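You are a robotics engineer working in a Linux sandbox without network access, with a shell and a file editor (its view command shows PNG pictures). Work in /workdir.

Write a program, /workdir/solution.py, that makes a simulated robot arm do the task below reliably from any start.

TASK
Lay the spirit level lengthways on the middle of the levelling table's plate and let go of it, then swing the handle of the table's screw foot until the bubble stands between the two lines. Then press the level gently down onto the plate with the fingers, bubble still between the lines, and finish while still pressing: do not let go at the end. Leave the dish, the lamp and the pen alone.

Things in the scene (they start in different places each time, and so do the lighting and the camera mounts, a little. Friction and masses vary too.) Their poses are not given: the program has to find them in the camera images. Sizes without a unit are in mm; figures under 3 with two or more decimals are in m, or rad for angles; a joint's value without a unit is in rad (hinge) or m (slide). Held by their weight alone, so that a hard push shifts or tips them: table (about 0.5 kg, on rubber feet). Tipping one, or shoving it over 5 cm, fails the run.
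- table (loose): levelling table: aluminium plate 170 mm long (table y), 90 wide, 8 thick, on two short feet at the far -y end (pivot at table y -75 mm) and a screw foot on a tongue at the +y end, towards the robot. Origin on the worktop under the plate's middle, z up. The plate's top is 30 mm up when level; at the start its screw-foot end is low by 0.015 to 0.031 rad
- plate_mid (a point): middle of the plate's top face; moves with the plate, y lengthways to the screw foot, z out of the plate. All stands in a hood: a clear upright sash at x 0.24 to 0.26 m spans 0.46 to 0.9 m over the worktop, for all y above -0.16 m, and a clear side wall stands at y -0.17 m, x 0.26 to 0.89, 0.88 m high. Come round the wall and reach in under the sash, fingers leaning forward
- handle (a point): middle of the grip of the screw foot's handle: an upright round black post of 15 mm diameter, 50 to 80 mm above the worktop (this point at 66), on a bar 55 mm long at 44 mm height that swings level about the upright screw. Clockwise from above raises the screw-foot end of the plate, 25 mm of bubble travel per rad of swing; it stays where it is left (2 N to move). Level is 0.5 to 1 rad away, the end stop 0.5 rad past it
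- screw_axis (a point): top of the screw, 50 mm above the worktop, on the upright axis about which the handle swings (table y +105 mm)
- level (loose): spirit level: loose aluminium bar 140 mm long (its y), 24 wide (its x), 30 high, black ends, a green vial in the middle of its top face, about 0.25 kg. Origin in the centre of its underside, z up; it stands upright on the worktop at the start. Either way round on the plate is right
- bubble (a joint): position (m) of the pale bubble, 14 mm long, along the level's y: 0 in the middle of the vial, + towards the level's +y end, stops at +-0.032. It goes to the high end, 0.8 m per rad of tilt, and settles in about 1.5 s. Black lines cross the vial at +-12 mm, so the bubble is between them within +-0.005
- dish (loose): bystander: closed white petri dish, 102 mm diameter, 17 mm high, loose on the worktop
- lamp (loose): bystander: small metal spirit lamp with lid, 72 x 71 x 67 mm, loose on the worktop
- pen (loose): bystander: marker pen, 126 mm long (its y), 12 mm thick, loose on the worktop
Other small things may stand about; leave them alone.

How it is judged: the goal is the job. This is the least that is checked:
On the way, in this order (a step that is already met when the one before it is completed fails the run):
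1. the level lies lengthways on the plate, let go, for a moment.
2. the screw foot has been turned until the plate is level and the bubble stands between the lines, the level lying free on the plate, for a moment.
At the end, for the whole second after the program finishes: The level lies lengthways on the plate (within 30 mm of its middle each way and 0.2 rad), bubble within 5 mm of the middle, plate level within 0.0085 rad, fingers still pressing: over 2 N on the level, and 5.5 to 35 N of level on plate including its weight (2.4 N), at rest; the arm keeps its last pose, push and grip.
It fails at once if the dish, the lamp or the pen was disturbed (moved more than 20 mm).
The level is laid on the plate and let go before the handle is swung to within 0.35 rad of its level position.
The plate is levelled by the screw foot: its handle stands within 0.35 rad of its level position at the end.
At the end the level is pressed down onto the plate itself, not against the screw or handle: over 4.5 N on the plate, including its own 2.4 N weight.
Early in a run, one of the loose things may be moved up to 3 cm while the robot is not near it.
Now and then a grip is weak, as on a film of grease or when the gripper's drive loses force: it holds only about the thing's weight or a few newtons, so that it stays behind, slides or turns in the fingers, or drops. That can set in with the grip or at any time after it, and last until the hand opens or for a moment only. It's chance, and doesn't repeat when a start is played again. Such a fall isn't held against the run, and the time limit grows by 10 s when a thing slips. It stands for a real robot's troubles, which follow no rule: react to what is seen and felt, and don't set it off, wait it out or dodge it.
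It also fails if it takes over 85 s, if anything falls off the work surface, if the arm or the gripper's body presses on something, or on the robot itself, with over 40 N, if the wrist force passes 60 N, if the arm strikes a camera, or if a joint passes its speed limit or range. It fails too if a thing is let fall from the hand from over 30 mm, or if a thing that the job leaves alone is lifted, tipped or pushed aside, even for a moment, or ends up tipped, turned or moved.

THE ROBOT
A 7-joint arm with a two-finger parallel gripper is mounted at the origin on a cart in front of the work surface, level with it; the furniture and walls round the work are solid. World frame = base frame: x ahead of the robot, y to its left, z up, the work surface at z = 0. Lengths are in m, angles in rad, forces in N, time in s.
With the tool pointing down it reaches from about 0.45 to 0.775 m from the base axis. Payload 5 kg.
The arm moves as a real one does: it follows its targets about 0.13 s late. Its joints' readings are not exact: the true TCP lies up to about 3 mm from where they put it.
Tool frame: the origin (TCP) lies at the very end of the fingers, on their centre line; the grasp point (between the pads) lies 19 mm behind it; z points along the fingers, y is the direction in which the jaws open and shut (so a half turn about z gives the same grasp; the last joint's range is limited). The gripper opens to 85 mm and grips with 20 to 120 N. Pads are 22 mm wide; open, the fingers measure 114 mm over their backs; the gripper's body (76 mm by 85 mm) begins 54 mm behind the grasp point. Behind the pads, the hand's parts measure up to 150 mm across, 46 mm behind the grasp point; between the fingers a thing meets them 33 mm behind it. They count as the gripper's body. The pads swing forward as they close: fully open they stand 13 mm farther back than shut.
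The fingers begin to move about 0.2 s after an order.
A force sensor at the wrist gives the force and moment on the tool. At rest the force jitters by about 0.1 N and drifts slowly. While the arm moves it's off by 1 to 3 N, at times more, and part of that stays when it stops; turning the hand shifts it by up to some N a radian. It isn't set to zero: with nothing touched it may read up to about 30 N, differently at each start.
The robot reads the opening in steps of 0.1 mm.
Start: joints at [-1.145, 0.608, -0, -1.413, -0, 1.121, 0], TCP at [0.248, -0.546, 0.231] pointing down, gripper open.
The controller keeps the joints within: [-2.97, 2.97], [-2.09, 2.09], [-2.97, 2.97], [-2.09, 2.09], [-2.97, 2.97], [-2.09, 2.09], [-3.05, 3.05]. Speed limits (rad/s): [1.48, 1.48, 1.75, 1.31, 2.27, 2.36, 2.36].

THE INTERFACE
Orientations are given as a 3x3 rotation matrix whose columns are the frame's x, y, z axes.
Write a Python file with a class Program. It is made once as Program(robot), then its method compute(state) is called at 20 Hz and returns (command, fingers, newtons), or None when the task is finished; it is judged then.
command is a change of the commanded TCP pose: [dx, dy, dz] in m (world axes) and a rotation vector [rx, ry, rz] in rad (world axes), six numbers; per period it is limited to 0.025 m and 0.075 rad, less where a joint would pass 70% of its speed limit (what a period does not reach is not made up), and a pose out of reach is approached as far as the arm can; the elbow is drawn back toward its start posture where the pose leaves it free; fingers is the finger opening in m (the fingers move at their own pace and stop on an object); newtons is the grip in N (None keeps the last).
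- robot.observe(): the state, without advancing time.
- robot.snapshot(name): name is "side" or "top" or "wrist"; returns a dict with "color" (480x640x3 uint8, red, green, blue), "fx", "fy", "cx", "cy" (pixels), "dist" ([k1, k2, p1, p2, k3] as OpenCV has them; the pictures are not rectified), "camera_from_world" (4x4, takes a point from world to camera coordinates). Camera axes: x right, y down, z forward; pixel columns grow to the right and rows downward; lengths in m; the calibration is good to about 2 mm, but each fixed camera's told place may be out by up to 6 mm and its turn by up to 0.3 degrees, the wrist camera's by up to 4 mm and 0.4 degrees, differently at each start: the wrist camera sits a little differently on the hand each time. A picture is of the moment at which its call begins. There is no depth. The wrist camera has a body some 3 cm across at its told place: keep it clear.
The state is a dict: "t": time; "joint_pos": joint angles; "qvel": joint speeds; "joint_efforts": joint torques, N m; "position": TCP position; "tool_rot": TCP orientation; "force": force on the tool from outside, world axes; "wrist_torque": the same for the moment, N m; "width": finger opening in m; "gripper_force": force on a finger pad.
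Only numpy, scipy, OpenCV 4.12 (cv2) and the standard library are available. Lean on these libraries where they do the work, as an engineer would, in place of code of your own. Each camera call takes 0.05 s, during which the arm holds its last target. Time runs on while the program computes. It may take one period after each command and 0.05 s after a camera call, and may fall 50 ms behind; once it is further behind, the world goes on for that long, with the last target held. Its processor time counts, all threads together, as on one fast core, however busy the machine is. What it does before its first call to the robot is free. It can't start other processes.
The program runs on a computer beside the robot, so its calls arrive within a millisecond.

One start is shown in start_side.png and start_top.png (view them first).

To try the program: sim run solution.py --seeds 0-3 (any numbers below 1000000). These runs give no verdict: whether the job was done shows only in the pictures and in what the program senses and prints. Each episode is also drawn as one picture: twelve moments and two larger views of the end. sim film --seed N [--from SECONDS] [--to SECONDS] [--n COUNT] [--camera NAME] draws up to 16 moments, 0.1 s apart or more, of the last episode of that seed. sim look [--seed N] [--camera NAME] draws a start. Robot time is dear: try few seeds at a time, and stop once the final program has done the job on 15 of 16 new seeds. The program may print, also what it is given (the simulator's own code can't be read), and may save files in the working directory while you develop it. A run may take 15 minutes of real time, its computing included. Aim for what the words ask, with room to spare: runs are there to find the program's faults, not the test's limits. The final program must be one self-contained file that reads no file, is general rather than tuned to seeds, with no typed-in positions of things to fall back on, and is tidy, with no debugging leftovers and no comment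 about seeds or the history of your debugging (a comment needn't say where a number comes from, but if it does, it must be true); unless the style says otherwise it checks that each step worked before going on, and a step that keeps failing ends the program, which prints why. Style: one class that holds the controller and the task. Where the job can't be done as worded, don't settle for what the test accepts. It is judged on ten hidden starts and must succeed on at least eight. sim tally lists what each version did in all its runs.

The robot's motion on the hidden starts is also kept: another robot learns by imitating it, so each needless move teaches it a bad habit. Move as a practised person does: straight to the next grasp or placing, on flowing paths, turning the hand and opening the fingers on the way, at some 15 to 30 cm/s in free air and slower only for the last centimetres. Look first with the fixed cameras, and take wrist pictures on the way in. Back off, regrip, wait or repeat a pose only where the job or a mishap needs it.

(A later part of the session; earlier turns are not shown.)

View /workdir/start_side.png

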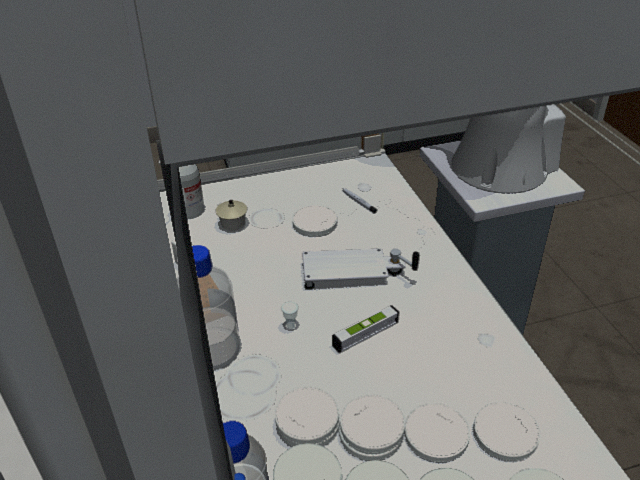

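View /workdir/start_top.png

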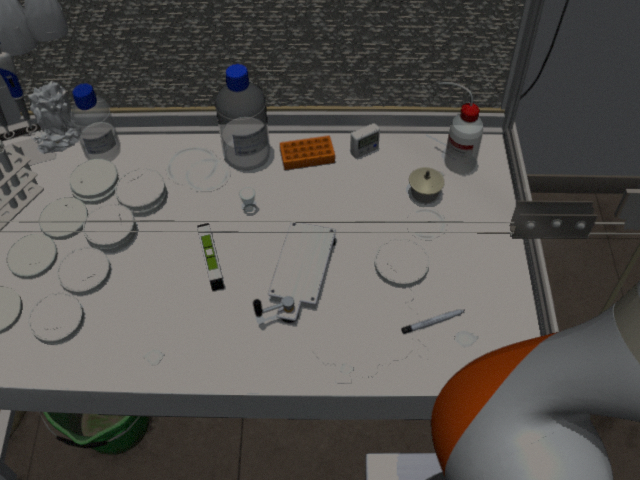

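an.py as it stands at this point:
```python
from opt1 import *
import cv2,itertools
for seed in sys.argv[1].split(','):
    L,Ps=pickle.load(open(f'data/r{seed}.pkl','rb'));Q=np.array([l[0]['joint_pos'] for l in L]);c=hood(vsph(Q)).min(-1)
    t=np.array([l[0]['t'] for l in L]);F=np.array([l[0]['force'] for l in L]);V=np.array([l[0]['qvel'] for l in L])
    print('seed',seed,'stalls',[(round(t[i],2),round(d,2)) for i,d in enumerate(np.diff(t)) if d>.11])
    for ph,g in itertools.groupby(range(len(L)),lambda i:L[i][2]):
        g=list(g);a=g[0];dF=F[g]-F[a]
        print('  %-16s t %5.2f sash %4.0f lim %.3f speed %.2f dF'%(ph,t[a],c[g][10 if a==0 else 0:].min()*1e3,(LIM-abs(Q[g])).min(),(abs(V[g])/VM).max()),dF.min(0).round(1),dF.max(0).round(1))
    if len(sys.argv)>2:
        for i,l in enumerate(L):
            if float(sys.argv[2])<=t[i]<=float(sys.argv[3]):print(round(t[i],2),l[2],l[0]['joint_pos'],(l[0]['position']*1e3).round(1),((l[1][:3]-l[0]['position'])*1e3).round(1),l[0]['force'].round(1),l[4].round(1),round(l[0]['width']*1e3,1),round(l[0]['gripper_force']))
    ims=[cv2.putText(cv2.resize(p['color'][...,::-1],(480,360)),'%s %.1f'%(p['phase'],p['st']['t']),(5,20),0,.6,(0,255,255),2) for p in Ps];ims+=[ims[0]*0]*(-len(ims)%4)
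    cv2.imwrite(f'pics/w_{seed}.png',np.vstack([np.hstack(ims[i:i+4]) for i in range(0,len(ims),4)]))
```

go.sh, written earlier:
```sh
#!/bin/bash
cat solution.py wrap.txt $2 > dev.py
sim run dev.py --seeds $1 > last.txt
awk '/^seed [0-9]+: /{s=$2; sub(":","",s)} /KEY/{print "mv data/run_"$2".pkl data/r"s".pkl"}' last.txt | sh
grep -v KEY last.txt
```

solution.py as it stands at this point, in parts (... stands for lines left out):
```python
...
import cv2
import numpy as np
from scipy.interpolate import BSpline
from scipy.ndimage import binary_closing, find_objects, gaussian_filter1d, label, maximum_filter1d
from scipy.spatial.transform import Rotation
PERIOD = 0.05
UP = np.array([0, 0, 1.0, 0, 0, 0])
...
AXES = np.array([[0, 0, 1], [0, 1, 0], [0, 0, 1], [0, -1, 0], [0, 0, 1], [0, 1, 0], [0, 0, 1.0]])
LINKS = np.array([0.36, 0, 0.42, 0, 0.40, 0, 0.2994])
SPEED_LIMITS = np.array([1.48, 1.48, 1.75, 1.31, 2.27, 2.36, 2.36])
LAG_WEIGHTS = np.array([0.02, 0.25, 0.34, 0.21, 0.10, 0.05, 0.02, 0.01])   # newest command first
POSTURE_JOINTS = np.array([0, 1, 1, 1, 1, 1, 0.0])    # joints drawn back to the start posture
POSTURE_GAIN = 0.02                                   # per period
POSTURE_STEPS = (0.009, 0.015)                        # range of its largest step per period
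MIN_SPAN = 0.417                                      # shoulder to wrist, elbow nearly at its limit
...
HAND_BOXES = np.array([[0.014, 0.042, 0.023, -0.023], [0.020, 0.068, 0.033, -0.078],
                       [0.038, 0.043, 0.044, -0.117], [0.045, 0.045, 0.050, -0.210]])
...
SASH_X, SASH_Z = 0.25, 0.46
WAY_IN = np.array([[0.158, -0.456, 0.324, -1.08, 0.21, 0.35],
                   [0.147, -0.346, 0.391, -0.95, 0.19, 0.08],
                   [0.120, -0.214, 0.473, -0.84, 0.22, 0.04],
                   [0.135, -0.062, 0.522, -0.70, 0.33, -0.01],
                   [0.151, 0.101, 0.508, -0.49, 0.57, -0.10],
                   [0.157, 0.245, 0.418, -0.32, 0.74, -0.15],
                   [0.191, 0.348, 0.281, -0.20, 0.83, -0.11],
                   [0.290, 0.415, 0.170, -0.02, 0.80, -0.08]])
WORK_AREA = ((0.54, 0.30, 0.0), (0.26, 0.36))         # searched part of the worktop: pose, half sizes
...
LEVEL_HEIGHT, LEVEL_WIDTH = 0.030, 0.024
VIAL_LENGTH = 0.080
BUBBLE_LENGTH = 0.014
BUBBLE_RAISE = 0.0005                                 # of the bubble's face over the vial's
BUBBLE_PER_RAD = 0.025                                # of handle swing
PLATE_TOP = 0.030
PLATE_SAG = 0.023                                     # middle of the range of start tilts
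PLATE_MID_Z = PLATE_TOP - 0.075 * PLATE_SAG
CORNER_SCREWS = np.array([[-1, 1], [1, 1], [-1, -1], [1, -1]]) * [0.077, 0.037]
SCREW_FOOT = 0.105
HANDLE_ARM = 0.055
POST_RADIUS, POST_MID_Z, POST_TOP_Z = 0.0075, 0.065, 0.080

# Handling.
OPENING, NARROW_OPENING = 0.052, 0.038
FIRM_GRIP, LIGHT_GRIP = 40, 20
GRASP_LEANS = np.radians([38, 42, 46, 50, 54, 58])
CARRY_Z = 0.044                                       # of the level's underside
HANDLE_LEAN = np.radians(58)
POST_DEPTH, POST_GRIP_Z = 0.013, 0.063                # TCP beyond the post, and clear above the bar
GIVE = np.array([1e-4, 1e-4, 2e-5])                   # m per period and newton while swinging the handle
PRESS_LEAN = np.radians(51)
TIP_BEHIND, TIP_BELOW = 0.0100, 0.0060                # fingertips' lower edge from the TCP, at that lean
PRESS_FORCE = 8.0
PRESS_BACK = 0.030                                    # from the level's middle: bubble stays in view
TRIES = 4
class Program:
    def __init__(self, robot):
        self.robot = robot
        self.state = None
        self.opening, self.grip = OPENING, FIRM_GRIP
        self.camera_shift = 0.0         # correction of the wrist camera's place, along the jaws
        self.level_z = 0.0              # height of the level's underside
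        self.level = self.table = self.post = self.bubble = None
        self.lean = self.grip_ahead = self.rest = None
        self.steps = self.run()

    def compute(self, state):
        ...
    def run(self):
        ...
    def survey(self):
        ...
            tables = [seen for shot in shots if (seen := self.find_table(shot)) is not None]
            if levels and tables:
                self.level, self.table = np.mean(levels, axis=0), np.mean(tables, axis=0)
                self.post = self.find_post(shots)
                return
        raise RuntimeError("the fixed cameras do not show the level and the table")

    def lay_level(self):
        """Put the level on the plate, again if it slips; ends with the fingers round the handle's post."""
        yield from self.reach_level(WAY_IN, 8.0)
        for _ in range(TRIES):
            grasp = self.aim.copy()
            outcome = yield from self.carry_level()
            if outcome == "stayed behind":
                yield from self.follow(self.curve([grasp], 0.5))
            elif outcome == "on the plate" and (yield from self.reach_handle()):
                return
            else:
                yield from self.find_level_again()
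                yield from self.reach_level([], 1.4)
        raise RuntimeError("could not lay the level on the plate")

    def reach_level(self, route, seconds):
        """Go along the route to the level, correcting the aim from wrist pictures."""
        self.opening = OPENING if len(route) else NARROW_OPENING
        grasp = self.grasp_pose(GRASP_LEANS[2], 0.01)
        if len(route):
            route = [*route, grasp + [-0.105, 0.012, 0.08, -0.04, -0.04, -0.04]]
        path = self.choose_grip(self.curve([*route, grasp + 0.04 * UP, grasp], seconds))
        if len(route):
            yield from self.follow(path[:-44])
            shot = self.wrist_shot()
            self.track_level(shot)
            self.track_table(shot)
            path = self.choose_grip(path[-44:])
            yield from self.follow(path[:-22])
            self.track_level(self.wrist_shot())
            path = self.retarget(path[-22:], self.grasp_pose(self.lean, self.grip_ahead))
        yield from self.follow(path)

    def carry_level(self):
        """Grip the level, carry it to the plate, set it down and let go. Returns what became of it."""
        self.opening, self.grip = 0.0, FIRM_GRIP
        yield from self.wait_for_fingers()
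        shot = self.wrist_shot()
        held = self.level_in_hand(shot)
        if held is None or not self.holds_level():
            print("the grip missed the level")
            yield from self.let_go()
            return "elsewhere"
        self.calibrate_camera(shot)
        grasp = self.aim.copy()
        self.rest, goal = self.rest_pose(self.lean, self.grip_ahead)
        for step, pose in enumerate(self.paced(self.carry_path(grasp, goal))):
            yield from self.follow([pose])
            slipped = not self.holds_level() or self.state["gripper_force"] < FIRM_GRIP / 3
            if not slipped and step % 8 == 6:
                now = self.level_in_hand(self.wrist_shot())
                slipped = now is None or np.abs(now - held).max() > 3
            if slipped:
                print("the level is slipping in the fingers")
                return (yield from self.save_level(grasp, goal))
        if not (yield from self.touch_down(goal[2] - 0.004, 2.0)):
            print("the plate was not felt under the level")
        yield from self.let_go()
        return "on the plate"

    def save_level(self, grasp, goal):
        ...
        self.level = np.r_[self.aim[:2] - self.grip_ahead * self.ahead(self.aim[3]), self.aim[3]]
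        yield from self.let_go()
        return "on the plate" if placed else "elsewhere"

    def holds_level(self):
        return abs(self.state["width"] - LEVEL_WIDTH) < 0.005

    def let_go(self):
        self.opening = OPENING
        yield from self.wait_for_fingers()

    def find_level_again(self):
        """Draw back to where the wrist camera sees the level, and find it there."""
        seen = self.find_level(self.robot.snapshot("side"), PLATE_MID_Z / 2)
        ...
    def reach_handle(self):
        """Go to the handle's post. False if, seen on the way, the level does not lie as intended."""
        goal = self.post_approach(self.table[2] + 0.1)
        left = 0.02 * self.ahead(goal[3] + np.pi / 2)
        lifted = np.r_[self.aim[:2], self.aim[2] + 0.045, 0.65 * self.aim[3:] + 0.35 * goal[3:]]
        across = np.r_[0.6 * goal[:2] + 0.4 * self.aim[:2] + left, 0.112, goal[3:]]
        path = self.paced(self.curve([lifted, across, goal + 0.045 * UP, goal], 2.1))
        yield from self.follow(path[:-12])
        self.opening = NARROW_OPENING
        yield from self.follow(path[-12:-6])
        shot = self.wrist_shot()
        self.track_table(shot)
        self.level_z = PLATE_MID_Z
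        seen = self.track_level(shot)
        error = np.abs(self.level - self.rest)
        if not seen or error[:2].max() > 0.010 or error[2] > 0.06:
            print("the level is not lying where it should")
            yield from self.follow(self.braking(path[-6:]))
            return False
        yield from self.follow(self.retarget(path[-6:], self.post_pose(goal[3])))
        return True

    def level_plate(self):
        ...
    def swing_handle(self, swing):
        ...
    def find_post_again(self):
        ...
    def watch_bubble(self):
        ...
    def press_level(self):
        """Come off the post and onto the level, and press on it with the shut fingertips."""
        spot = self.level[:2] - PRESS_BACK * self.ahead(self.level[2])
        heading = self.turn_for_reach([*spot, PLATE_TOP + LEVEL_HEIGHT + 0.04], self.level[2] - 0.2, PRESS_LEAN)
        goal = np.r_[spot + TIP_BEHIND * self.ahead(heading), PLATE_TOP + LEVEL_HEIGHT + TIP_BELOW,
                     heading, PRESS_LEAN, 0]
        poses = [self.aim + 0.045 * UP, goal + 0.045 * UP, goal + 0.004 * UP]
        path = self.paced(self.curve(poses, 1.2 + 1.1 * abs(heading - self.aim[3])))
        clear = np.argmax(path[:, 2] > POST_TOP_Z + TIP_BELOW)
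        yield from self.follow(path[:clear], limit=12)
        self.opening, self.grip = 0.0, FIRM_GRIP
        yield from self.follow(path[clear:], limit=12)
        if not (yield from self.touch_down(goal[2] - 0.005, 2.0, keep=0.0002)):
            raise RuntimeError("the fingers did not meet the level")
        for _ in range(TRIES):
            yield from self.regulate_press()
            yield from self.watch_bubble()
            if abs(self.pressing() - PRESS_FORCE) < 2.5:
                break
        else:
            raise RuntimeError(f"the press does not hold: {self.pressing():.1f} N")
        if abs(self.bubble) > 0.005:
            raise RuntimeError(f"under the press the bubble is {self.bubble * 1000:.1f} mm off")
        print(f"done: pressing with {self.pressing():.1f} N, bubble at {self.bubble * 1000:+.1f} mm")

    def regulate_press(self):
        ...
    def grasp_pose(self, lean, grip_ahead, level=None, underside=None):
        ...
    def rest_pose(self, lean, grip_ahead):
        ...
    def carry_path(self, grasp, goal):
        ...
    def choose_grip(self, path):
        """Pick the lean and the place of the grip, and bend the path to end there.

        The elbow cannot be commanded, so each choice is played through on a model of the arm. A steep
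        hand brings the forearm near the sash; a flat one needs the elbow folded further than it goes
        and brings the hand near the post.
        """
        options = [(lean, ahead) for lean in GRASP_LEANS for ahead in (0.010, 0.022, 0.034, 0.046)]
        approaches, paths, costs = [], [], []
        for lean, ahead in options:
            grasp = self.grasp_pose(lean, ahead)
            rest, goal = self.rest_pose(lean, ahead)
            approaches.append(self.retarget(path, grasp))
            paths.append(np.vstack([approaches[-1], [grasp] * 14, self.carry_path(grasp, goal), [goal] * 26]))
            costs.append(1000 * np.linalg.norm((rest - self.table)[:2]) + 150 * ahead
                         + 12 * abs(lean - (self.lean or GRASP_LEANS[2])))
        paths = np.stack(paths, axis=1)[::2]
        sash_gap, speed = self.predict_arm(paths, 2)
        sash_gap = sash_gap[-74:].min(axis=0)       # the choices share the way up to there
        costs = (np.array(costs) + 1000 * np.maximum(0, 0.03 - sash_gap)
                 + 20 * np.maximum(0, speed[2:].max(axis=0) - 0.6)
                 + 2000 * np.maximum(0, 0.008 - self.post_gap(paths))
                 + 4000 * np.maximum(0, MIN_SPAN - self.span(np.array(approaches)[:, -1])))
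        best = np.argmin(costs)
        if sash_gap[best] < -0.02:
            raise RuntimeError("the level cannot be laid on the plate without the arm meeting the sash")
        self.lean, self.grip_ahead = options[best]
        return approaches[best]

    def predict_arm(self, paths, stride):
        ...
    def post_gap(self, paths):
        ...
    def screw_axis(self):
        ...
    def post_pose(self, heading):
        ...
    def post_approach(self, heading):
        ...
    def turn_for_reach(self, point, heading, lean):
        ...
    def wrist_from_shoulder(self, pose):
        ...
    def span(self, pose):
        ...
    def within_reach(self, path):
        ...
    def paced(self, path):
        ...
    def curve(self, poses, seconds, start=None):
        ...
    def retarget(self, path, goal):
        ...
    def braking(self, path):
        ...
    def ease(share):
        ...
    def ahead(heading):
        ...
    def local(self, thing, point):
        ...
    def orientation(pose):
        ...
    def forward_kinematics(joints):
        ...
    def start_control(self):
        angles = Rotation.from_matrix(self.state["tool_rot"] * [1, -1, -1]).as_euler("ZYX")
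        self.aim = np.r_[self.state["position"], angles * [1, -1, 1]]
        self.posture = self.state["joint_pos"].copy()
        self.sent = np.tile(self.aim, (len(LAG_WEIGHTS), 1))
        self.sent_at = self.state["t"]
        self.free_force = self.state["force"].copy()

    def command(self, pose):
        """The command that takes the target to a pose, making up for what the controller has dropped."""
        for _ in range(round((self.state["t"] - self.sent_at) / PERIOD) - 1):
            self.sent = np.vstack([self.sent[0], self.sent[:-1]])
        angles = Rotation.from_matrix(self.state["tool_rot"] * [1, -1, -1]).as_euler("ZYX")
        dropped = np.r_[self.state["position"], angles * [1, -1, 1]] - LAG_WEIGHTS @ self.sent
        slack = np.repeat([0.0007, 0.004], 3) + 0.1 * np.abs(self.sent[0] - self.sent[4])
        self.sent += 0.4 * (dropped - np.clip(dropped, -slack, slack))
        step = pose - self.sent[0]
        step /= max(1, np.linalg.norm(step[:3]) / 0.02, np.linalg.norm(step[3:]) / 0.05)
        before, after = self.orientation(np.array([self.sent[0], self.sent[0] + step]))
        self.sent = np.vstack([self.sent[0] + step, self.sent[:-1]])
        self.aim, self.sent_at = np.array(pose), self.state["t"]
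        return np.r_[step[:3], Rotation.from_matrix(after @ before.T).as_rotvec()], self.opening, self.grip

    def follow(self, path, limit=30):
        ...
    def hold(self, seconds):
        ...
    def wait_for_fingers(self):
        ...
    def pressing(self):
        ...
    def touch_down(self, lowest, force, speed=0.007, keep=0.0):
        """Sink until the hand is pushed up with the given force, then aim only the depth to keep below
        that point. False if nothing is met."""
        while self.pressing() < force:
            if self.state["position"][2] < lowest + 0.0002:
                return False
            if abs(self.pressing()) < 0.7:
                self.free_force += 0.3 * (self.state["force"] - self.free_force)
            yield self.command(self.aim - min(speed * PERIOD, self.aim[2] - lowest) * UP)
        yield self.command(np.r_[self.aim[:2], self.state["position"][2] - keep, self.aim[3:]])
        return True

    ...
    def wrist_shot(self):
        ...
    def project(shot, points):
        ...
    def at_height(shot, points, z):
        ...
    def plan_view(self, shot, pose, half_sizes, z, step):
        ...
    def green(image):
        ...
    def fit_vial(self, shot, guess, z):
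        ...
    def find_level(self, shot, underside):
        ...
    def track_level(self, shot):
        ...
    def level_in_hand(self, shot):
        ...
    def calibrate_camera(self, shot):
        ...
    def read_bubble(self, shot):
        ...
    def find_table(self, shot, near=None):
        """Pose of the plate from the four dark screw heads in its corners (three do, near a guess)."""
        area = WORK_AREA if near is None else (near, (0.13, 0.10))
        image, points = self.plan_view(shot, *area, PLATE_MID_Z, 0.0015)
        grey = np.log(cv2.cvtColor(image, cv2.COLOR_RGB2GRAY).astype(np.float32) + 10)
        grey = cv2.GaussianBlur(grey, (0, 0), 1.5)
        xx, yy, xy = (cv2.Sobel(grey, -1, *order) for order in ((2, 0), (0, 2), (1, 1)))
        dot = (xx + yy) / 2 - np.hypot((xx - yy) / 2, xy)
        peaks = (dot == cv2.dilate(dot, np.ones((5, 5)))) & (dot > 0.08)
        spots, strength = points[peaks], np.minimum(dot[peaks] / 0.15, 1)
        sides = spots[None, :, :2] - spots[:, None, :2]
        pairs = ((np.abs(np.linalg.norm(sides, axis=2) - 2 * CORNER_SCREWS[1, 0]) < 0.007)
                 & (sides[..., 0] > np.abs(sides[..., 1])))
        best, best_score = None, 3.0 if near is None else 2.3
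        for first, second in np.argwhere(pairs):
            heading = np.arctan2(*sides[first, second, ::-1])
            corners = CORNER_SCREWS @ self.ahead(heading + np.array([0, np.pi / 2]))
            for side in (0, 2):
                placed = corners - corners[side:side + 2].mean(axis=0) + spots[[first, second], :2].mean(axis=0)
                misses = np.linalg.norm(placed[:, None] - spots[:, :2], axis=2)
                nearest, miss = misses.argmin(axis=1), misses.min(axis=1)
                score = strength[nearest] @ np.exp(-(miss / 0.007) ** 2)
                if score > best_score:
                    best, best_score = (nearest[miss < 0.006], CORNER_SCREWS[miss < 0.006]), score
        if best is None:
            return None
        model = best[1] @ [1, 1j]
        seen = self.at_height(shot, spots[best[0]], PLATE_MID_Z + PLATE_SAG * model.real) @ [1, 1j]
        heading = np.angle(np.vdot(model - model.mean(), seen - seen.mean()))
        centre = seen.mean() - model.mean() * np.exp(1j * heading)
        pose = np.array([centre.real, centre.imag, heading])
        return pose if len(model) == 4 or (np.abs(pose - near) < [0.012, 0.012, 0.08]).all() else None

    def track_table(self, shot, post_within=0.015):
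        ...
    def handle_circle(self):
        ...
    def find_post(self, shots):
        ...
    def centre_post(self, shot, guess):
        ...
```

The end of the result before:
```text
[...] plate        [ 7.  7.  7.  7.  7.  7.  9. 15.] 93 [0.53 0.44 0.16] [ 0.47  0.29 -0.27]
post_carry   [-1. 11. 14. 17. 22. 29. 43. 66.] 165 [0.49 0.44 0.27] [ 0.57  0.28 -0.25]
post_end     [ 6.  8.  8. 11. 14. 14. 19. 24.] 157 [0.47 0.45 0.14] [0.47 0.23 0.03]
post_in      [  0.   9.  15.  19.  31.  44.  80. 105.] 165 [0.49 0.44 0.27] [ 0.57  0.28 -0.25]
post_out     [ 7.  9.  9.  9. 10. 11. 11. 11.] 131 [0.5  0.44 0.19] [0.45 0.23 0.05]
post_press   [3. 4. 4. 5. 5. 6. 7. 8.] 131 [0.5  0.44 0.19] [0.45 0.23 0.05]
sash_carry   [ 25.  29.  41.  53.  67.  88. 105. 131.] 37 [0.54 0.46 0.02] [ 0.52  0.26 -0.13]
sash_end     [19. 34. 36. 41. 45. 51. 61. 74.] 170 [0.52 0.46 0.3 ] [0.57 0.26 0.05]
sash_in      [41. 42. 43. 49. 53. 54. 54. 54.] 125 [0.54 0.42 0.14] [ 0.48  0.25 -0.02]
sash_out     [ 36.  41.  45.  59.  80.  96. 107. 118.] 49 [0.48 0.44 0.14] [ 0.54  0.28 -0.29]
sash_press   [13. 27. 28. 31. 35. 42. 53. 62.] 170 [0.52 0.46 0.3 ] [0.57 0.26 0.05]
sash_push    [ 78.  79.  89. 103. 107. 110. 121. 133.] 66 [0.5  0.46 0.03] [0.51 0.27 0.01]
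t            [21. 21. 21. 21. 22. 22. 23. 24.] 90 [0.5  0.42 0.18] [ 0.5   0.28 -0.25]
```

```bash
cd /workdir && ./go.sh 0,1 inj.txt; python3 an.py 0,1
```

```text
seed 0: ran (33.8 s)
  peaks (forces smoothed over 0.04 s; joint_speed as a share of its limit): {'wrist_N': 9.86, 'joint_speed': 0.46}
  printed:
    0.00 survey [0.5257 0.4474 0.1909] [ 0.5133  0.2569 -0.266 ] [0.3864 0.3332]
    0.00 grip 46 0.01
    5.90 table [ 0.5081  0.2534 -0.2593] post [0.3853 0.3316] True level [0.527  0.457  0.2038]
    5.90 grip 46 0.01
    8.70 cam shift -0.0016
    10.10 INJECT drop
    the level is slipping in the fingers
    10.55 in hand [(234, 194), (234, 194), (234, 194), (234, 194)]
    12.50 no table
    12.50 table [ 0.5078  0.255  -0.2593] post [0.385  0.3332] False level [ 0.5268  0.3494 -0.059 ]
    12.50 grip 46 0.01
    14.35 cam shift -0.0019
    17.70 in hand [(235, 195), (235, 195), (235, 195), (235, 195), (235, 195), (235, 195), (235, 195)]
    19.90 table [ 0.5083  0.2548 -0.2551] post [0.3864 0.3322] True level [ 0.5268  0.3494 -0.059 ]
    20.70 bubble 22.19 [ 0.5069  0.2564 -0.2656] rel [-0.0017  0.0012] -0.01
    22.85 bubble 10.86 [ 0.5095  0.2555 -0.2663] rel [0.001  0.0009] -0.011
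    23.10 bubble 10.43 [ 0.5097  0.2554 -0.2667] rel [0.0012 0.0009] -0.012
    23.35 bubble 10.43 [ 0.5097  0.2555 -0.2672] rel [0.0012 0.001 ] -0.012
    the bubble is at +10.4 mm
    24.40 table [ 0.5095  0.2543 -0.2554] post [0.4121 0.3366] True level [ 0.5097  0.2555 -0.2672]
    26.00 bubble 10.77 [ 0.5094  0.2556 -0.2636] rel [-0.0005  0.0012] -0.008
    28.00 bubble 1.07 [ 0.5113  0.2547 -0.2572] rel [0.0016 0.0008] -0.002
    28.25 bubble 0.46 [ 0.5109  0.2545 -0.2595] rel [0.0012 0.0006] -0.004
    28.50 bubble 0.47 [ 0.5108  0.2546 -0.2576] rel [0.0011 0.0006] -0.002
    32.10 no level
    32.10 bubble -0.01 [ 0.5108  0.2546 -0.2576] rel [0.0011 0.0006] -0.002
    32.35 no level
    32.35 bubble -0.01 [ 0.5108  0.2546 -0.2576] rel [0.0011 0.0006] -0.002
    done: pressing with 7.8 N, bubble at -0.0 mm
    32.35 final side table [ 0.5095  0.2602 -0.2346] first [ 0.5108  0.2625 -0.2636] level [ 0.5134  0.2616 -0.3019]
seed 1: ran (35.6 s)
  peaks (forces smoothed over 0.04 s; joint_speed as a share of its limit): {'wrist_N': 10.46, 'joint_speed': 0.69}
  printed:
    0.00 survey [0.4809 0.4554 0.1924] [0.4975 0.2889 0.0342] [0.3731 0.3368]
    0.00 grip 46 0.01
    5.90 table [0.4991 0.2902 0.0421] post [0.3707 0.3365] True level [0.4709 0.4366 0.1955]
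    5.90 grip 46 0.01
    8.70 cam shift 0.0023
    10.70 INJECT drop
    the level is slipping in the fingers
    11.15 in hand [(235, 196), (235, 195), (235, 196), (235, 195), (235, 195), (235, 195)]
    13.30 table [0.4995 0.2877 0.048 ] post [0.3709 0.3332] False level [0.4968 0.2936 0.0463]
    13.30 grip 42 0.01
    15.15 cam shift 0.0023
    18.45 in hand [(232, 190), (232, 190), (232, 190), (232, 190), (232, 190), (232, 190), (232, 190)]
    21.40 table [0.4989 0.2878 0.0407] post [0.3715 0.3336] True level [0.4968 0.2936 0.0463]
    22.20 bubble 16.36 [0.4992 0.2872 0.0353] rel [ 0.0003 -0.0006] -0.005
    25.10 bubble -4.63 [0.5028 0.2861 0.0571] rel [ 0.0039 -0.0019] 0.016
    25.35 bubble -4.87 [0.5028 0.2861 0.057 ] rel [ 0.0039 -0.0019] 0.016
    the bubble is at -4.9 mm
    26.40 table [0.4992 0.2864 0.0565] post [0.4177 0.3337] True level [0.5028 0.2861 0.057 ]
    28.00 bubble -4.59 [0.502  0.2863 0.0565] rel [ 0.0028 -0.0003] 0.0
    29.55 bubble -1.23 [0.5019 0.2863 0.0584] rel [ 0.0027 -0.0002] 0.002
    29.80 bubble -0.74 [0.5019 0.2863 0.058 ] rel [ 0.0027 -0.0003] 0.002
    30.05 bubble -0.49 [0.5021 0.2862 0.0545] rel [ 0.0029 -0.0004] -0.002
    33.90 no level
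    33.90 bubble -1.76 [0.5021 0.2862 0.0545] rel [ 0.0029 -0.0004] -0.002
    34.15 no level
    34.15 bubble -1.76 [0.5021 0.2862 0.0545] rel [ 0.0029 -0.0004] -0.002
    done: pressing with 7.9 N, bubble at -1.8 mm
    34.15 final side table [0.4975 0.2831 0.0533] first [0.4992 0.2846 0.0303] level [0.5031 0.2835 0.0176]
seed 0 drawn, picture: /workdir/pics/film_38_0.png
seed 1 drawn, picture: /workdir/pics/film_38_1.png
2 run
seed 0 stalls [(np.float64(0.0), np.float64(0.15))]
  reach_level      t  0.00 sash   53 lim 0.065 speed 0.46 dF [-6.7 -4.1 -5.6] [1.3 0.9 0.6]
  carry_level      t  8.20 sash   93 lim 0.260 speed 0.20 dF [-1.9 -7.2 -2.9] [1.1 2.5 2.7]
  save_level       t 10.35 sash   93 lim 0.218 speed 0.21 dF [-0.7 -1.  -0.1] [0.  0.  0.6]
  let_go           t 10.55 sash   92 lim 0.213 speed 0.02 dF [-0.1  0.  -0.1] [0.3 0.6 0.1]
  find_level_again t 11.05 sash   70 lim 0.163 speed 0.21 dF [-0.6 -1.  -1.1] [1.2 0.6 0.4]
  reach_level      t 12.50 sash   74 lim 0.162 speed 0.25 dF [-0.6 -1.2 -0.3] [1.  0.  0.8]
  carry_level      t 13.95 sash   79 lim 0.103 speed 0.10 dF [-0.1 -0.2 -3. ] [1.9 1.1 2.6]
  touch_down       t 17.10 sash   94 lim 0.104 speed 0.01 dF [-0.9 -0.4 -0.4] [0.  0.  2.9]
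  let_go           t 17.70 sash   96 lim 0.106 speed 0.01 dF [ 0.  -0.3 -4.5] [1.7 0.  0. ]
  reach_handle     t 18.10 sash   95 lim 0.046 speed 0.42 dF [-0.3 -1.  -1.1] [1.2 0.5 0.5]
  level_plate      t 20.25 sash  136 lim 0.065 speed 0.06 dF [-2.3 -0.1  0. ] [0.4 0.1 3.2]
  swing_handle     t 20.70 sash  128 lim 0.068 speed 0.31 dF [-0.5 -1.3 -4.4] [4.8 2.8 1.7]
  watch_bubble     t 22.25 sash  120 lim 0.389 speed 0.09 dF [-0.  -0.5 -0.8] [0.3 0.3 3.2]
  find_post_again  t 23.35 sash   79 lim 0.233 speed 0.29 dF [-3.9 -1.2 -0.8] [0.4 0.5 3. ]
  swing_handle     t 26.00 sash   97 lim 0.235 speed 0.30 dF [-0.5 -0.4 -2.7] [4.6 1.7 0.2]
  watch_bubble     t 27.40 sash   97 lim 0.563 speed 0.07 dF [-0.5 -0.4 -0.3] [0.  0.1 0.5]
  press_level      t 28.50 sash   30 lim 0.164 speed 0.43 dF [-2.5 -0.2 -0.7] [0.6 1.4 1.2]
  touch_down       t 30.15 sash   45 lim 0.165 speed 0.04 dF [-1.2  0.  -0.2] [0.5 0.5 6. ]
  regulate_press   t 30.85 sash   51 lim 0.168 speed 0.01 dF [ 0.  -0.6 -4.9] [1.8 0.  0. ]
  watch_bubble     t 31.50 sash   51 lim 0.168 speed 0.01 dF [-0.4 -0.2  0. ] [0.  0.2 0.5]
seed 1 stalls [(np.float64(0.0), np.float64(0.15))]
  reach_level      t  0.00 sash   54 lim 0.065 speed 0.46 dF [-3.4 -0.8 -1.1] [1.4 6.7 3.6]
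  carry_level      t  8.20 sash  103 lim 0.032 speed 0.17 dF [-5.7 -1.2 -2.7] [0.7 7.8 4.5]
  save_level       t 11.00 sash  114 lim 0.021 speed 0.04 dF [0. 0. 0.] [0.4 1.8 1.2]
  let_go           t 11.15 sash  116 lim 0.019 speed 0.01 dF [-0.6 -0.3 -0. ] [0.3 0.8 2.5]
  find_level_again t 11.50 sash   72 lim 0.009 speed 0.45 dF [-0.7 -0.7 -0.8] [0.9 0.5 0.9]
  reach_level      t 13.30 sash   73 lim 0.017 speed 0.69 dF [-0.6 -1.4 -1. ] [1.2 0.  0.8]
  carry_level      t 14.75 sash   82 lim 0.035 speed 0.06 dF [-2.1 -0.1 -2.5] [0.5 0.6 7.2]
  touch_down       t 17.90 sash   94 lim 0.040 speed 0.01 dF [-1.3 -0.3  0. ] [0.1 0.1 7.4]
  let_go           t 18.45 sash   96 lim 0.042 speed 0.01 dF [  0.   -0.5 -10.9] [3. 0. 0.]
  reach_handle     t 18.85 sash   91 lim 0.030 speed 0.43 dF [-2.1 -0.9 -1.2] [0.6 0.7 0.5]
  level_plate      t 21.75 sash  137 lim 0.079 speed 0.08 dF [-2.5 -0.   0. ] [0.2 0.9 2.7]
  swing_handle     t 22.20 sash  112 lim 0.082 speed 0.38 dF [ 0.  -1.1 -2.8] [5.  3.2 1.9]
  watch_bubble     t 24.50 sash  109 lim 0.441 speed 0.05 dF [-1.1 -2.8 -0.1] [0.  0.1 0.7]
  find_post_again  t 25.35 sash   69 lim 0.472 speed 0.30 dF [-1.7 -0.2 -0.8] [0.6 0.7 2.6]
  swing_handle     t 28.00 sash  105 lim 0.424 speed 0.20 dF [ 0.  -2.6 -3.9] [2.3 0.  0. ]
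  watch_bubble     t 28.95 sash  114 lim 0.413 speed 0.06 dF [-0.8 -0.1 -0.2] [0.3 1.  2.1]
  press_level      t 30.05 sash   35 lim 0.070 speed 0.39 dF [-1.1 -1.  -0.9] [0.6 0.9 0.9]
  touch_down       t 31.75 sash   46 lim 0.071 speed 0.05 dF [-1.9  0.   0. ] [0.  0.5 7.9]
  regulate_press   t 32.50 sash   52 lim 0.074 speed 0.01 dF [  0.   -0.1 -10. ] [3.2 0.2 0. ]
  watch_bubble     t 33.30 sash   52 lim 0.075 speed 0.01 dF [-0.4 -0.2  0. ] [0.  0.1 0.4]
```

View /workdir/pics/w_0.png

View /workdir/pics/film_38_1.png

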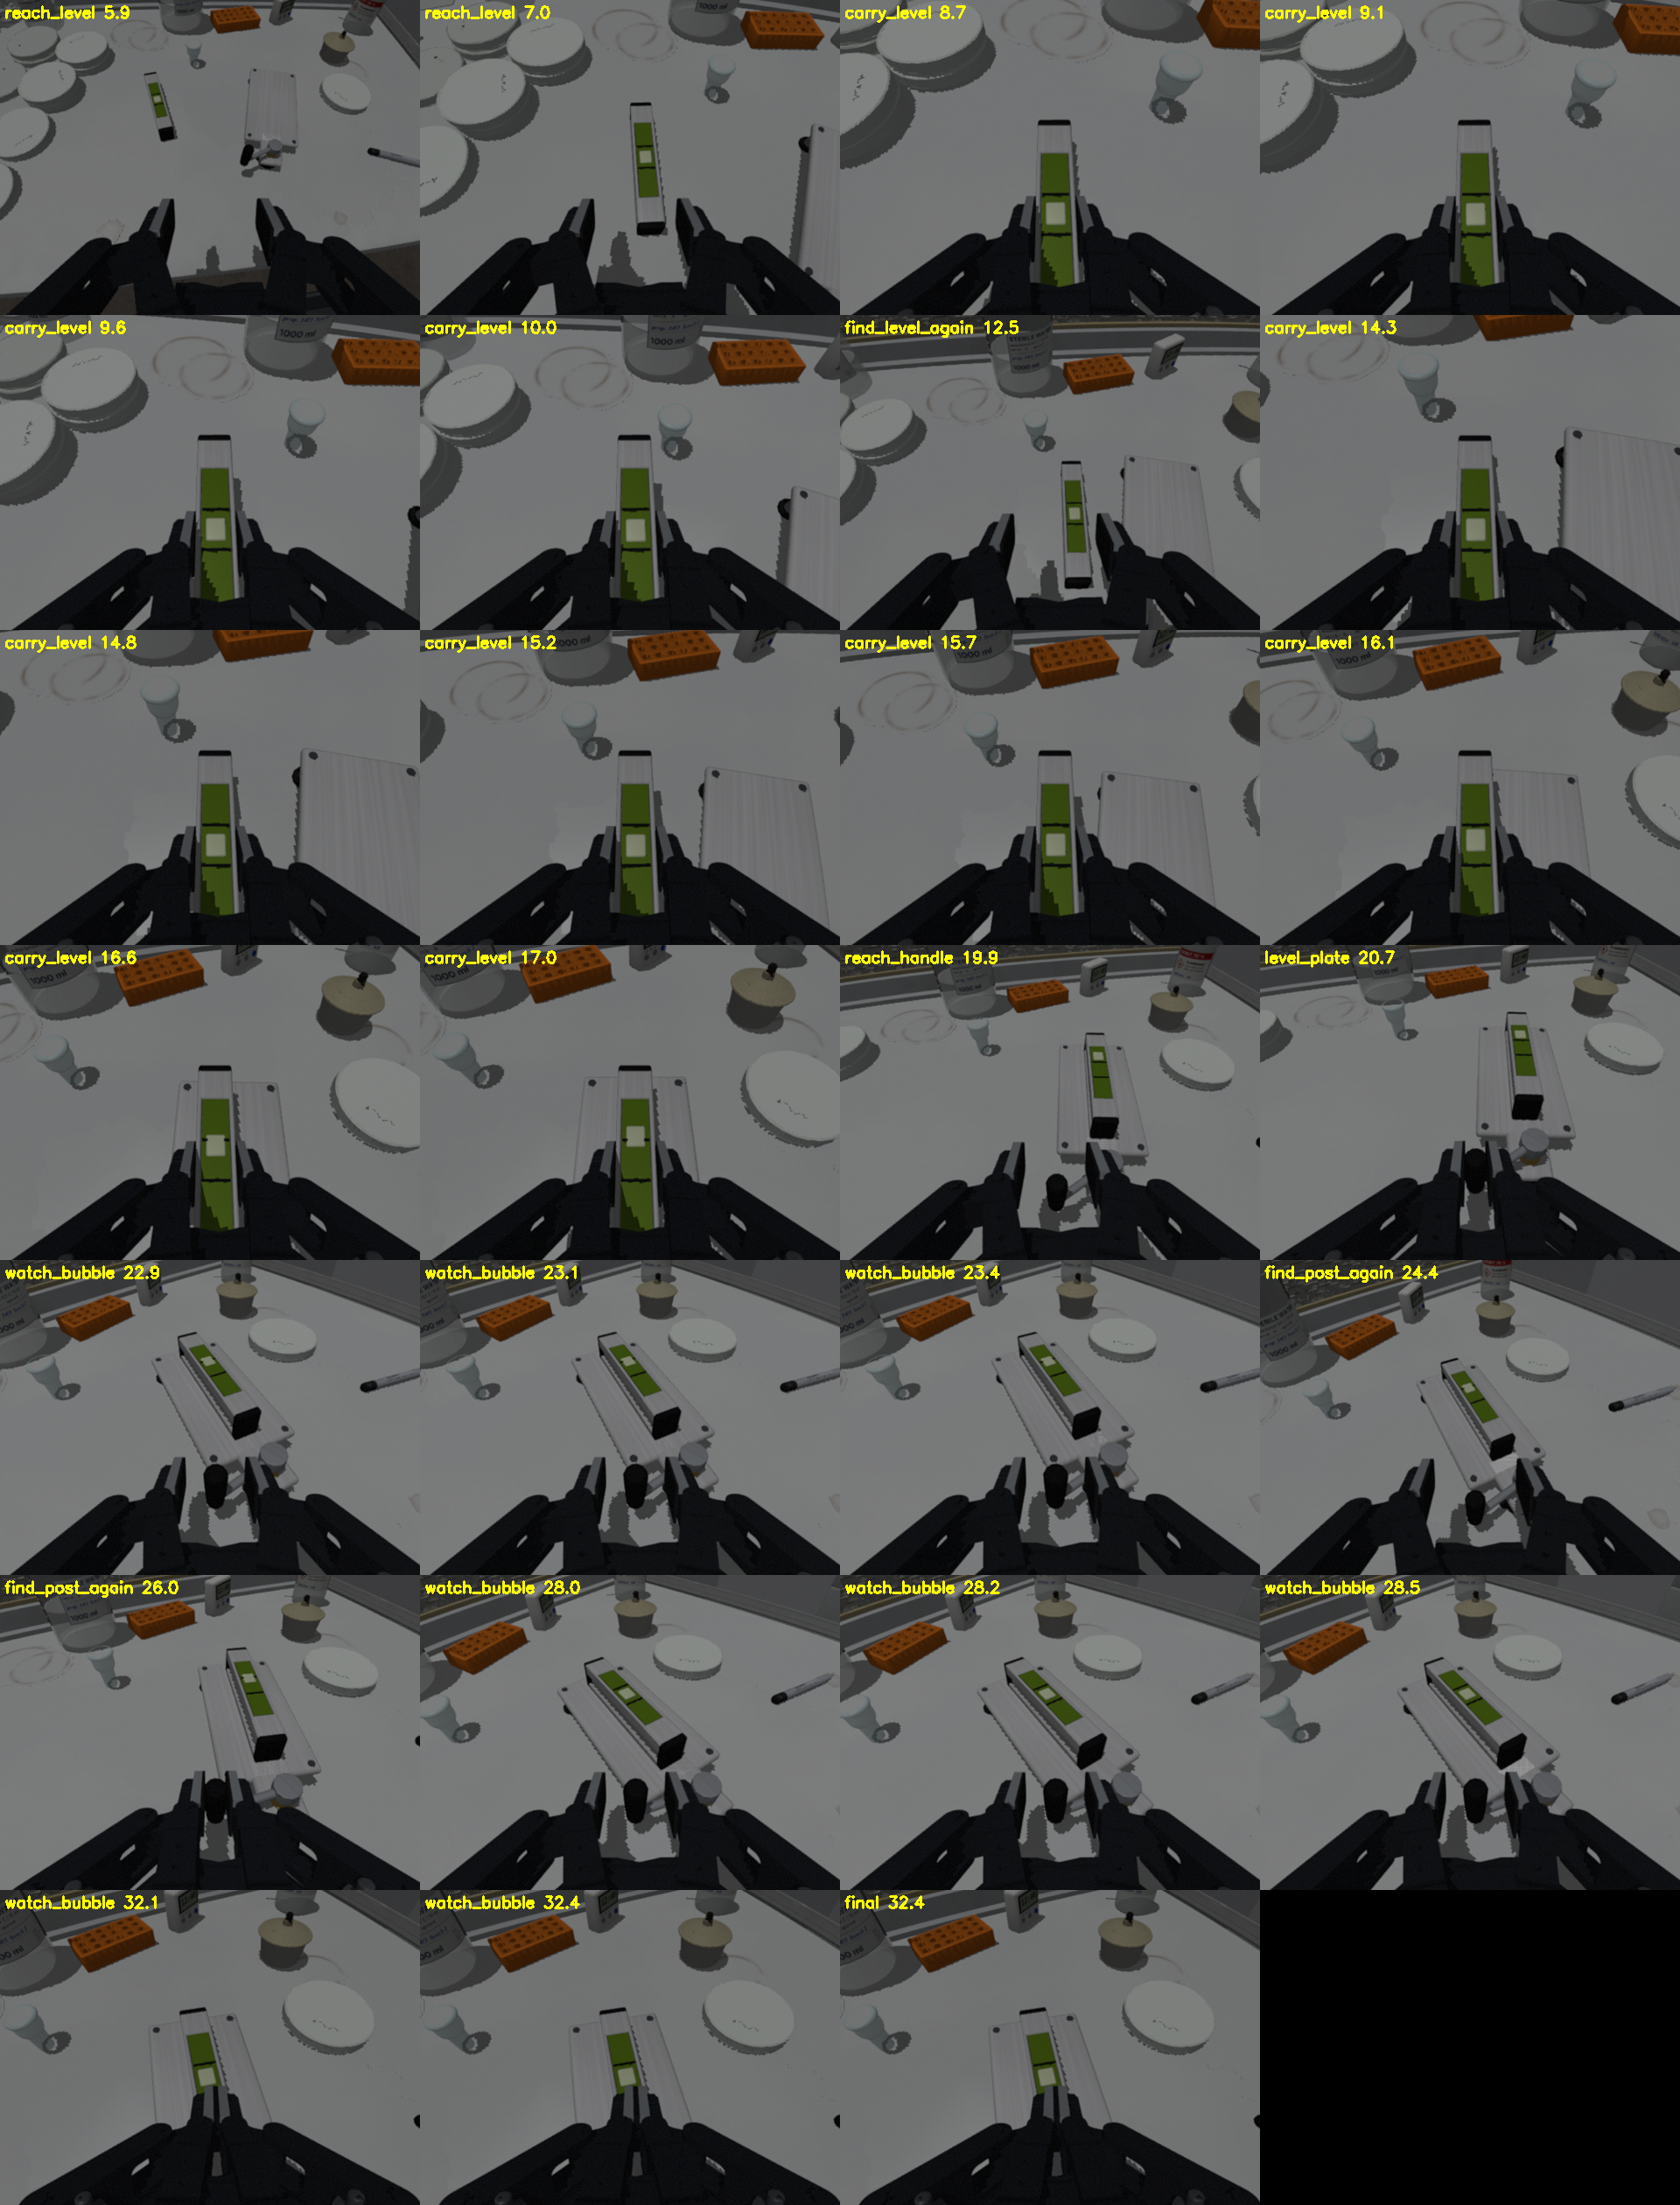

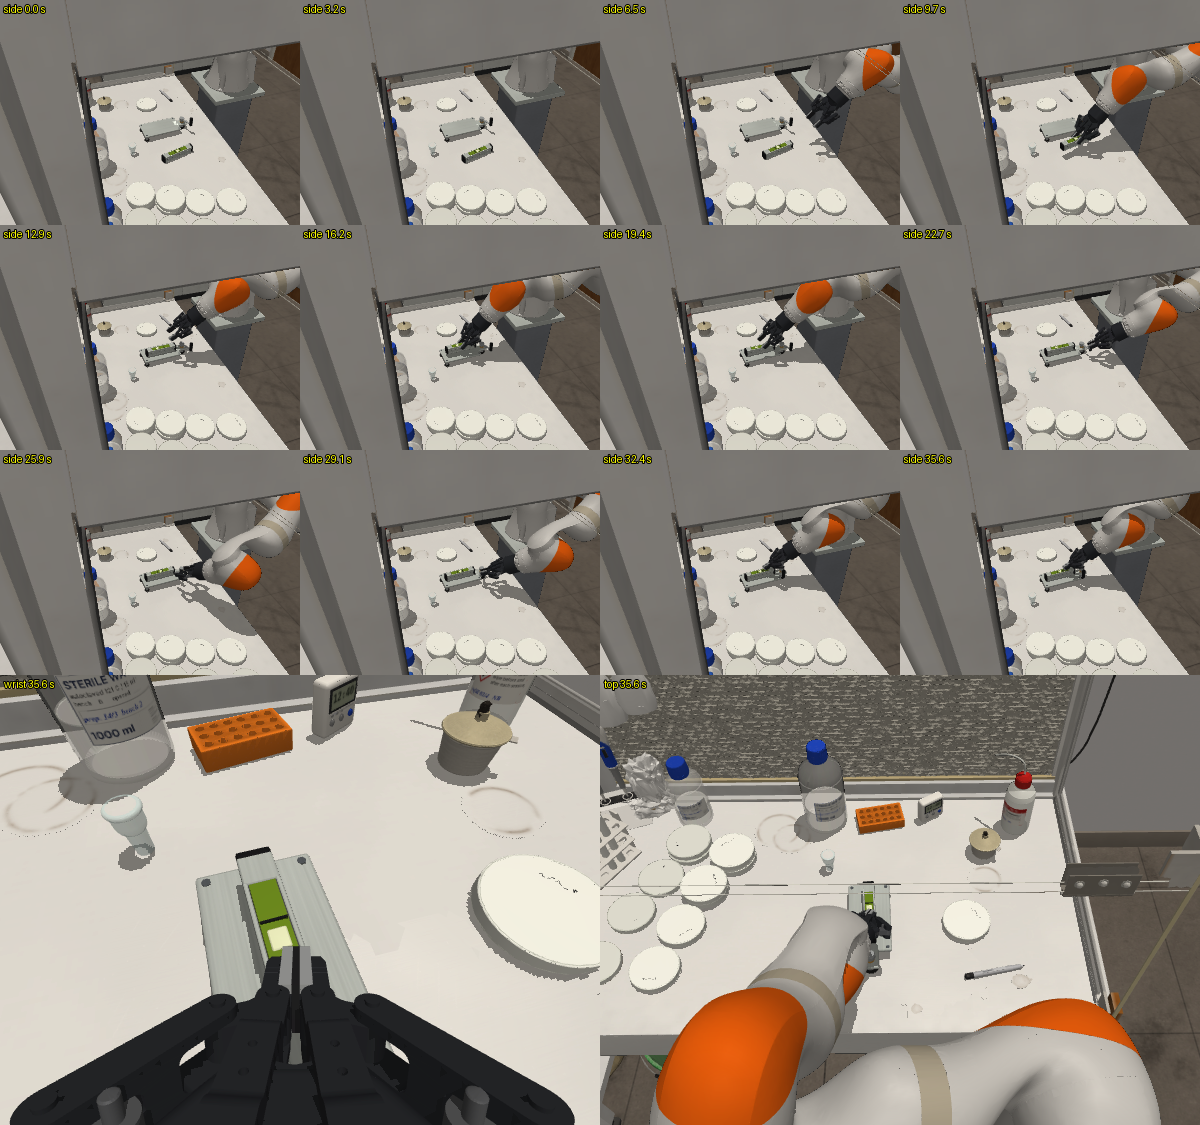

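```bash
cd /workdir && python3 - <<'E'
s=open('solution.py').read()
a=s.index("    def lay_level(self):"); b=s.index("    def carry_level(self):")
s=s[:a]+'''    def lay_level(self):
        """Put the level on the plate, again if it slips; ends with the fingers round the post."""
        yield from self.enter_hood()
        for _ in range(TRIES):
            grasp = self.aim.copy()
            outcome = yield from self.carry_level()
            if outcome == "stayed behind":
                yield from self.follow(self.curve([grasp], 0.5))
                continue
            if outcome == "elsewhere":
                yield from self.find_level_again()
            if outcome == "on the plate" or self.level_in_place():
                if (yield from self.reach_handle()):
                    return
                yield from self.find_level_again()
            yield from self.return_to_level()
        raise RuntimeError("could not lay the level on the plate")

    def enter_hood(self):
        """Come in under the sash and down round the level, correcting the aim from wrist pictures."""
        grasp = self.grasp_pose(self.lean, self.grip_ahead)
        before = grasp + [-0.105, 0.012, 0.08, -0.04, -0.04, -0.04]
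        path = self.choose_grip(self.curve([*WAY_IN, before, grasp + 0.04 * UP, grasp], 8.0))
        yield from self.follow(path[:-44])
        shot = self.wrist_shot()
        self.track_level(shot)
        self.track_table(shot)
        path = self.choose_grip(path[-44:])
        yield from self.follow(path[:-22])
        self.track_level(self.wrist_shot())
        yield from self.follow(self.retarget(path[-22:], self.grasp_pose(self.lean, self.grip_ahead)))

    def return_to_level(self):
        self.opening = NARROW_OPENING
        grasp = self.grasp_pose(self.lean, self.grip_ahead)
        yield from self.follow(self.paced(self.choose_grip(self.curve([grasp + 0.04 * UP, grasp], 1.4))))

'''+s[b:]
s=s.replace("""        self.lean = self.grip_ahead = self.rest = None
""","""        self.rest = None                # where on the plate the level is meant to lie
        self.lean, self.grip_ahead = GRASP_LEANS[2], GRIPS_AHEAD[0]
""")
s=s.replace("""GRASP_LEANS = np.radians([38, 42, 46, 50, 54, 58])
""","""GRASP_LEANS = np.radians([38, 42, 46, 50, 54, 58])
GRIPS_AHEAD = (0.010, 0.022, 0.034, 0.046)            # TCP beyond the level's middle
""")
s=s.replace("for ahead in (0.010, 0.022, 0.034, 0.046)]","for ahead in GRIPS_AHEAD]")
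s=s.replace("(self.lean or GRASP_LEANS[2])","self.lean")
s=s.replace("""        seen = self.track_level(shot)
        error = np.abs(self.level - self.rest)
        if not seen or error[:2].max() > 0.010 or error[2] > 0.06:
""","""        if not (self.track_level(shot) and self.level_in_place()):
""")
s=s.replace("""    def let_go(self):
""","""    def level_in_place(self):
        return (self.rest is not None and self.level_z == PLATE_MID_Z
                and (np.abs(self.level - self.rest) < [0.010, 0.010, 0.06]).all())

    def let_go(self):
""")
s=s.replace("lifted = np.r_[self.aim[:2], self.aim[2] + 0.045, 0.65 * self.aim[3:] + 0.35 * goal[3:]]","lifted = np.r_[self.aim[:2], min(self.aim[2] + 0.045, 0.115), 0.65 * self.aim[3:] + 0.35 * goal[3:]]")
s=s.replace("""        heading = self.turn_for_reach([*spot, PLATE_TOP + LEVEL_HEIGHT + 0.04], self.level[2] - 0.2, PRESS_LEAN)
        goal = np.r_[spot + TIP_BEHIND * self.ahead(heading), PLATE_TOP + LEVEL_HEIGHT + TIP_BELOW,
                     heading, PRESS_LEAN, 0]
""","""        top = PLATE_TOP + LEVEL_HEIGHT
        heading = self.turn_for_reach([*spot, top + 0.04], self.level[2] - 0.2, PRESS_LEAN)
        goal = np.r_[spot + TIP_BEHIND * self.ahead(heading), top + TIP_BELOW, heading, PRESS_LEAN, 0]
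""")
s=s.replace("""        angles = Rotation.from_matrix(self.state["tool_rot"] * [1, -1, -1]).as_euler("ZYX")
        self.aim = np.r_[self.state["position"], angles * [1, -1, 1]]
""","""        self.aim = self.hand_pose()
""")
s=s.replace("""        angles = Rotation.from_matrix(self.state["tool_rot"] * [1, -1, -1]).as_euler("ZYX")
        dropped = np.r_[self.state["position"], angles * [1, -1, 1]] - LAG_WEIGHTS @ self.sent
""","""        dropped = self.hand_pose() - LAG_WEIGHTS @ self.sent
""")
s=s.replace("""    def command(self, pose):
""","""    def hand_pose(self):
        angles = Rotation.from_matrix(self.state["tool_rot"] * [1, -1, -1]).as_euler("ZYX")
        return np.r_[self.state["position"], angles * [1, -1, 1]]

    def command(self, pose):
""")
s=s.replace('''        """Sink until the hand is pushed up with the given force, then aim only the depth to keep below
        that point. False if nothing is met."""''','''        """Sink until the hand is pushed up with the given force, then hold the target `keep` below
        that height. False if nothing is met."""''')
s=s.replace("""        sash_gap = sash_gap[-74:].min(axis=0)       # the choices share the way up to there
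""","""        sash_gap = sash_gap[-74:].min(axis=0)       # before that, all choices go the same way
""")
open('solution.py','w').write(s)
w=open('wrap.txt').read().replace("'reach_level carry","'enter_hood return_to_level carry");open('wrap.txt','w').write(w)
E
awk 'length>110{print FILENAME": "FNR": "length}' solution.py; python3 -m pyflakes solution.py 2>&1 | head; for c in $(grep -oE '^[A-Z_, ]+ =' solution.py | tr -d '=' | tr ',' ' '); do n=$(grep -cw $c solution.py); [ $n -lt 2 ] && echo unused $c; done
python3 mock.py 100 w | grep -E 'done|sash|post|^t |lim|lev'
```

```text
solution.py: 740: 112
done         [1. 1. 1. 1. 1. 1. 1. 1.] 0 [0.5  0.43 0.01] [0.46 0.25 0.03]
lev_in       [-2.  3.  3.  3.  7.  7. 10. 10.] 66 [0.5  0.46 0.03] [0.51 0.27 0.01]
lev_out      [-1. -1.  3.  4.  8.  8.  9.  9.] 0 [0.5  0.43 0.01] [0.46 0.25 0.03]
lev_plate    [ 1. 11. 11. 11. 11. 12. 13. 14.] 0 [0.5  0.43 0.01] [0.46 0.25 0.03]
lev_post     [24. 32. 34. 39. 44. 55. 67. 83.] 38 [0.46 0.43 0.25] [ 0.51  0.29 -0.28]
lev_push     [ 7. 10. 12. 13. 15. 21. 30. 38.] 59 [0.53 0.45 0.04] [ 0.49  0.25 -0.23]
lim_carry    [  9.   9.  11.  13.  23.  50. 164. 267.] 32 [0.46 0.44 0.13] [0.47 0.25 0.05]
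lim_end      [ 61.  62.  63.  66.  69.  88. 223. 326.] 19 [0.46 0.45 0.1 ] [ 0.47  0.26 -0.04]
lim_in       [57. 63. 65. 65. 65. 65. 65. 65.] 36 [0.49 0.42 0.31] [ 0.49  0.28 -0.11]
lim_out      [  8.   8.   8.   9.  12.  31.  63. 178.] 89 [0.48 0.43 0.26] [0.46 0.27 0.03]
lim_press    [ 60.  61.  62.  64.  68.  87. 220. 325.] 19 [0.46 0.45 0.1 ] [ 0.47  0.26 -0.04]
lim_push     [ 59.  61.  62.  64.  67.  71.  84. 213.] 0 [0.5  0.43 0.01] [0.46 0.25 0.03]
post_carry   [ 9. 12. 15. 18. 21. 28. 42. 58.] 31 [0.53 0.42 0.24] [ 0.51  0.3  -0.28]
post_end     [ 6.  8.  8. 10. 13. 14. 18. 24.] 0 [0.5  0.43 0.01] [0.46 0.25 0.03]
post_in      [  9.  12.  15.  19.  29.  45.  79. 105.] 31 [0.53 0.42 0.24] [ 0.51  0.3  -0.28]
post_out     [ 8.  9.  9.  9. 10. 11. 11. 11.] 32 [0.46 0.44 0.13] [0.47 0.25 0.05]
post_press   [4. 4. 4. 5. 5. 6. 7. 8.] 0 [0.5  0.43 0.01] [0.46 0.25 0.03]
sash_carry   [ 25.  26.  41.  54.  65.  91. 104. 131.] 37 [0.54 0.46 0.02] [ 0.52  0.26 -0.13]
sash_end     [34. 35. 36. 41. 45. 51. 60. 74.] 97 [0.54 0.45 0.18] [ 0.54  0.25 -0.03]
sash_in      [41. 42. 43. 48. 53. 54. 54. 54.] 52 [0.53 0.45 0.18] [0.46 0.27 0.05]
sash_out     [ 36.  36.  42.  59.  78.  97. 108. 117.] 49 [0.48 0.44 0.14] [ 0.54  0.28 -0.29]
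sash_press   [27. 28. 29. 30. 34. 42. 53. 62.] 97 [0.54 0.45 0.18] [ 0.54  0.25 -0.03]
sash_push    [ 78.  79.  85. 104. 107. 110. 122. 133.] 66 [0.5  0.46 0.03] [0.51 0.27 0.01]
t            [21. 21. 21. 21. 21. 22. 23. 24.] 90 [0.5  0.42 0.18] [ 0.5   0.28 -0.25]
```

```bash
cd /workdir && python3 - <<'E'
s=open('solution.py').read()
s=s.replace("""            for side in (0, 2):
                placed = corners - corners[side:side + 2].mean(axis=0) + spots[[first, second], :2].mean(axis=0)
""","""            middle = spots[[first, second], :2].mean(axis=0)
            for side in (0, 2):
                placed = corners - corners[side:side + 2].mean(axis=0) + middle
""")
open('solution.py','w').write(s)
E
sim run solution.py --seeds 100-103
```

```text
seed 100: ran (24.02 s, 0.07 s of it while the program computed)
  peaks (forces smoothed over 0.04 s; joint_speed as a share of its limit): {'wrist_N': 9.6, 'joint_speed': 0.5}
  printed:
    done: pressing with 7.9 N, bubble at -0.0 mm
seed 101: ran (23.59 s, 0.09 s of it while the program computed)
  peaks (forces smoothed over 0.04 s; joint_speed as a share of its limit): {'wrist_N': 8.15, 'joint_speed': 0.49}
  printed:
    done: pressing with 8.0 N, bubble at -0.0 mm
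seed 102: ran (23.79 s, 0.09 s of it while the program computed)
  peaks (forces smoothed over 0.04 s; joint_speed as a share of its limit): {'wrist_N': 8.11, 'joint_speed': 0.5}
  printed:
    done: pressing with 7.8 N, bubble at +0.5 mm
seed 103: ran (24.9 s, 0.1 s of it while the program computed)
  peaks (forces smoothed over 0.04 s; joint_speed as a share of its limit): {'wrist_N': 8.37, 'joint_speed': 0.5}
  printed:
    done: pressing with 8.3 N, bubble at +0.2 mm
seed 100 drawn, picture: /workdir/pics/film_42_100.png
seed 101 drawn, picture: /workdir/pics/film_42_101.png
seed 102 drawn, picture: /workdir/pics/film_42_102.png
seed 103 drawn, picture: /workdir/pics/film_42_103.png
4 run
```

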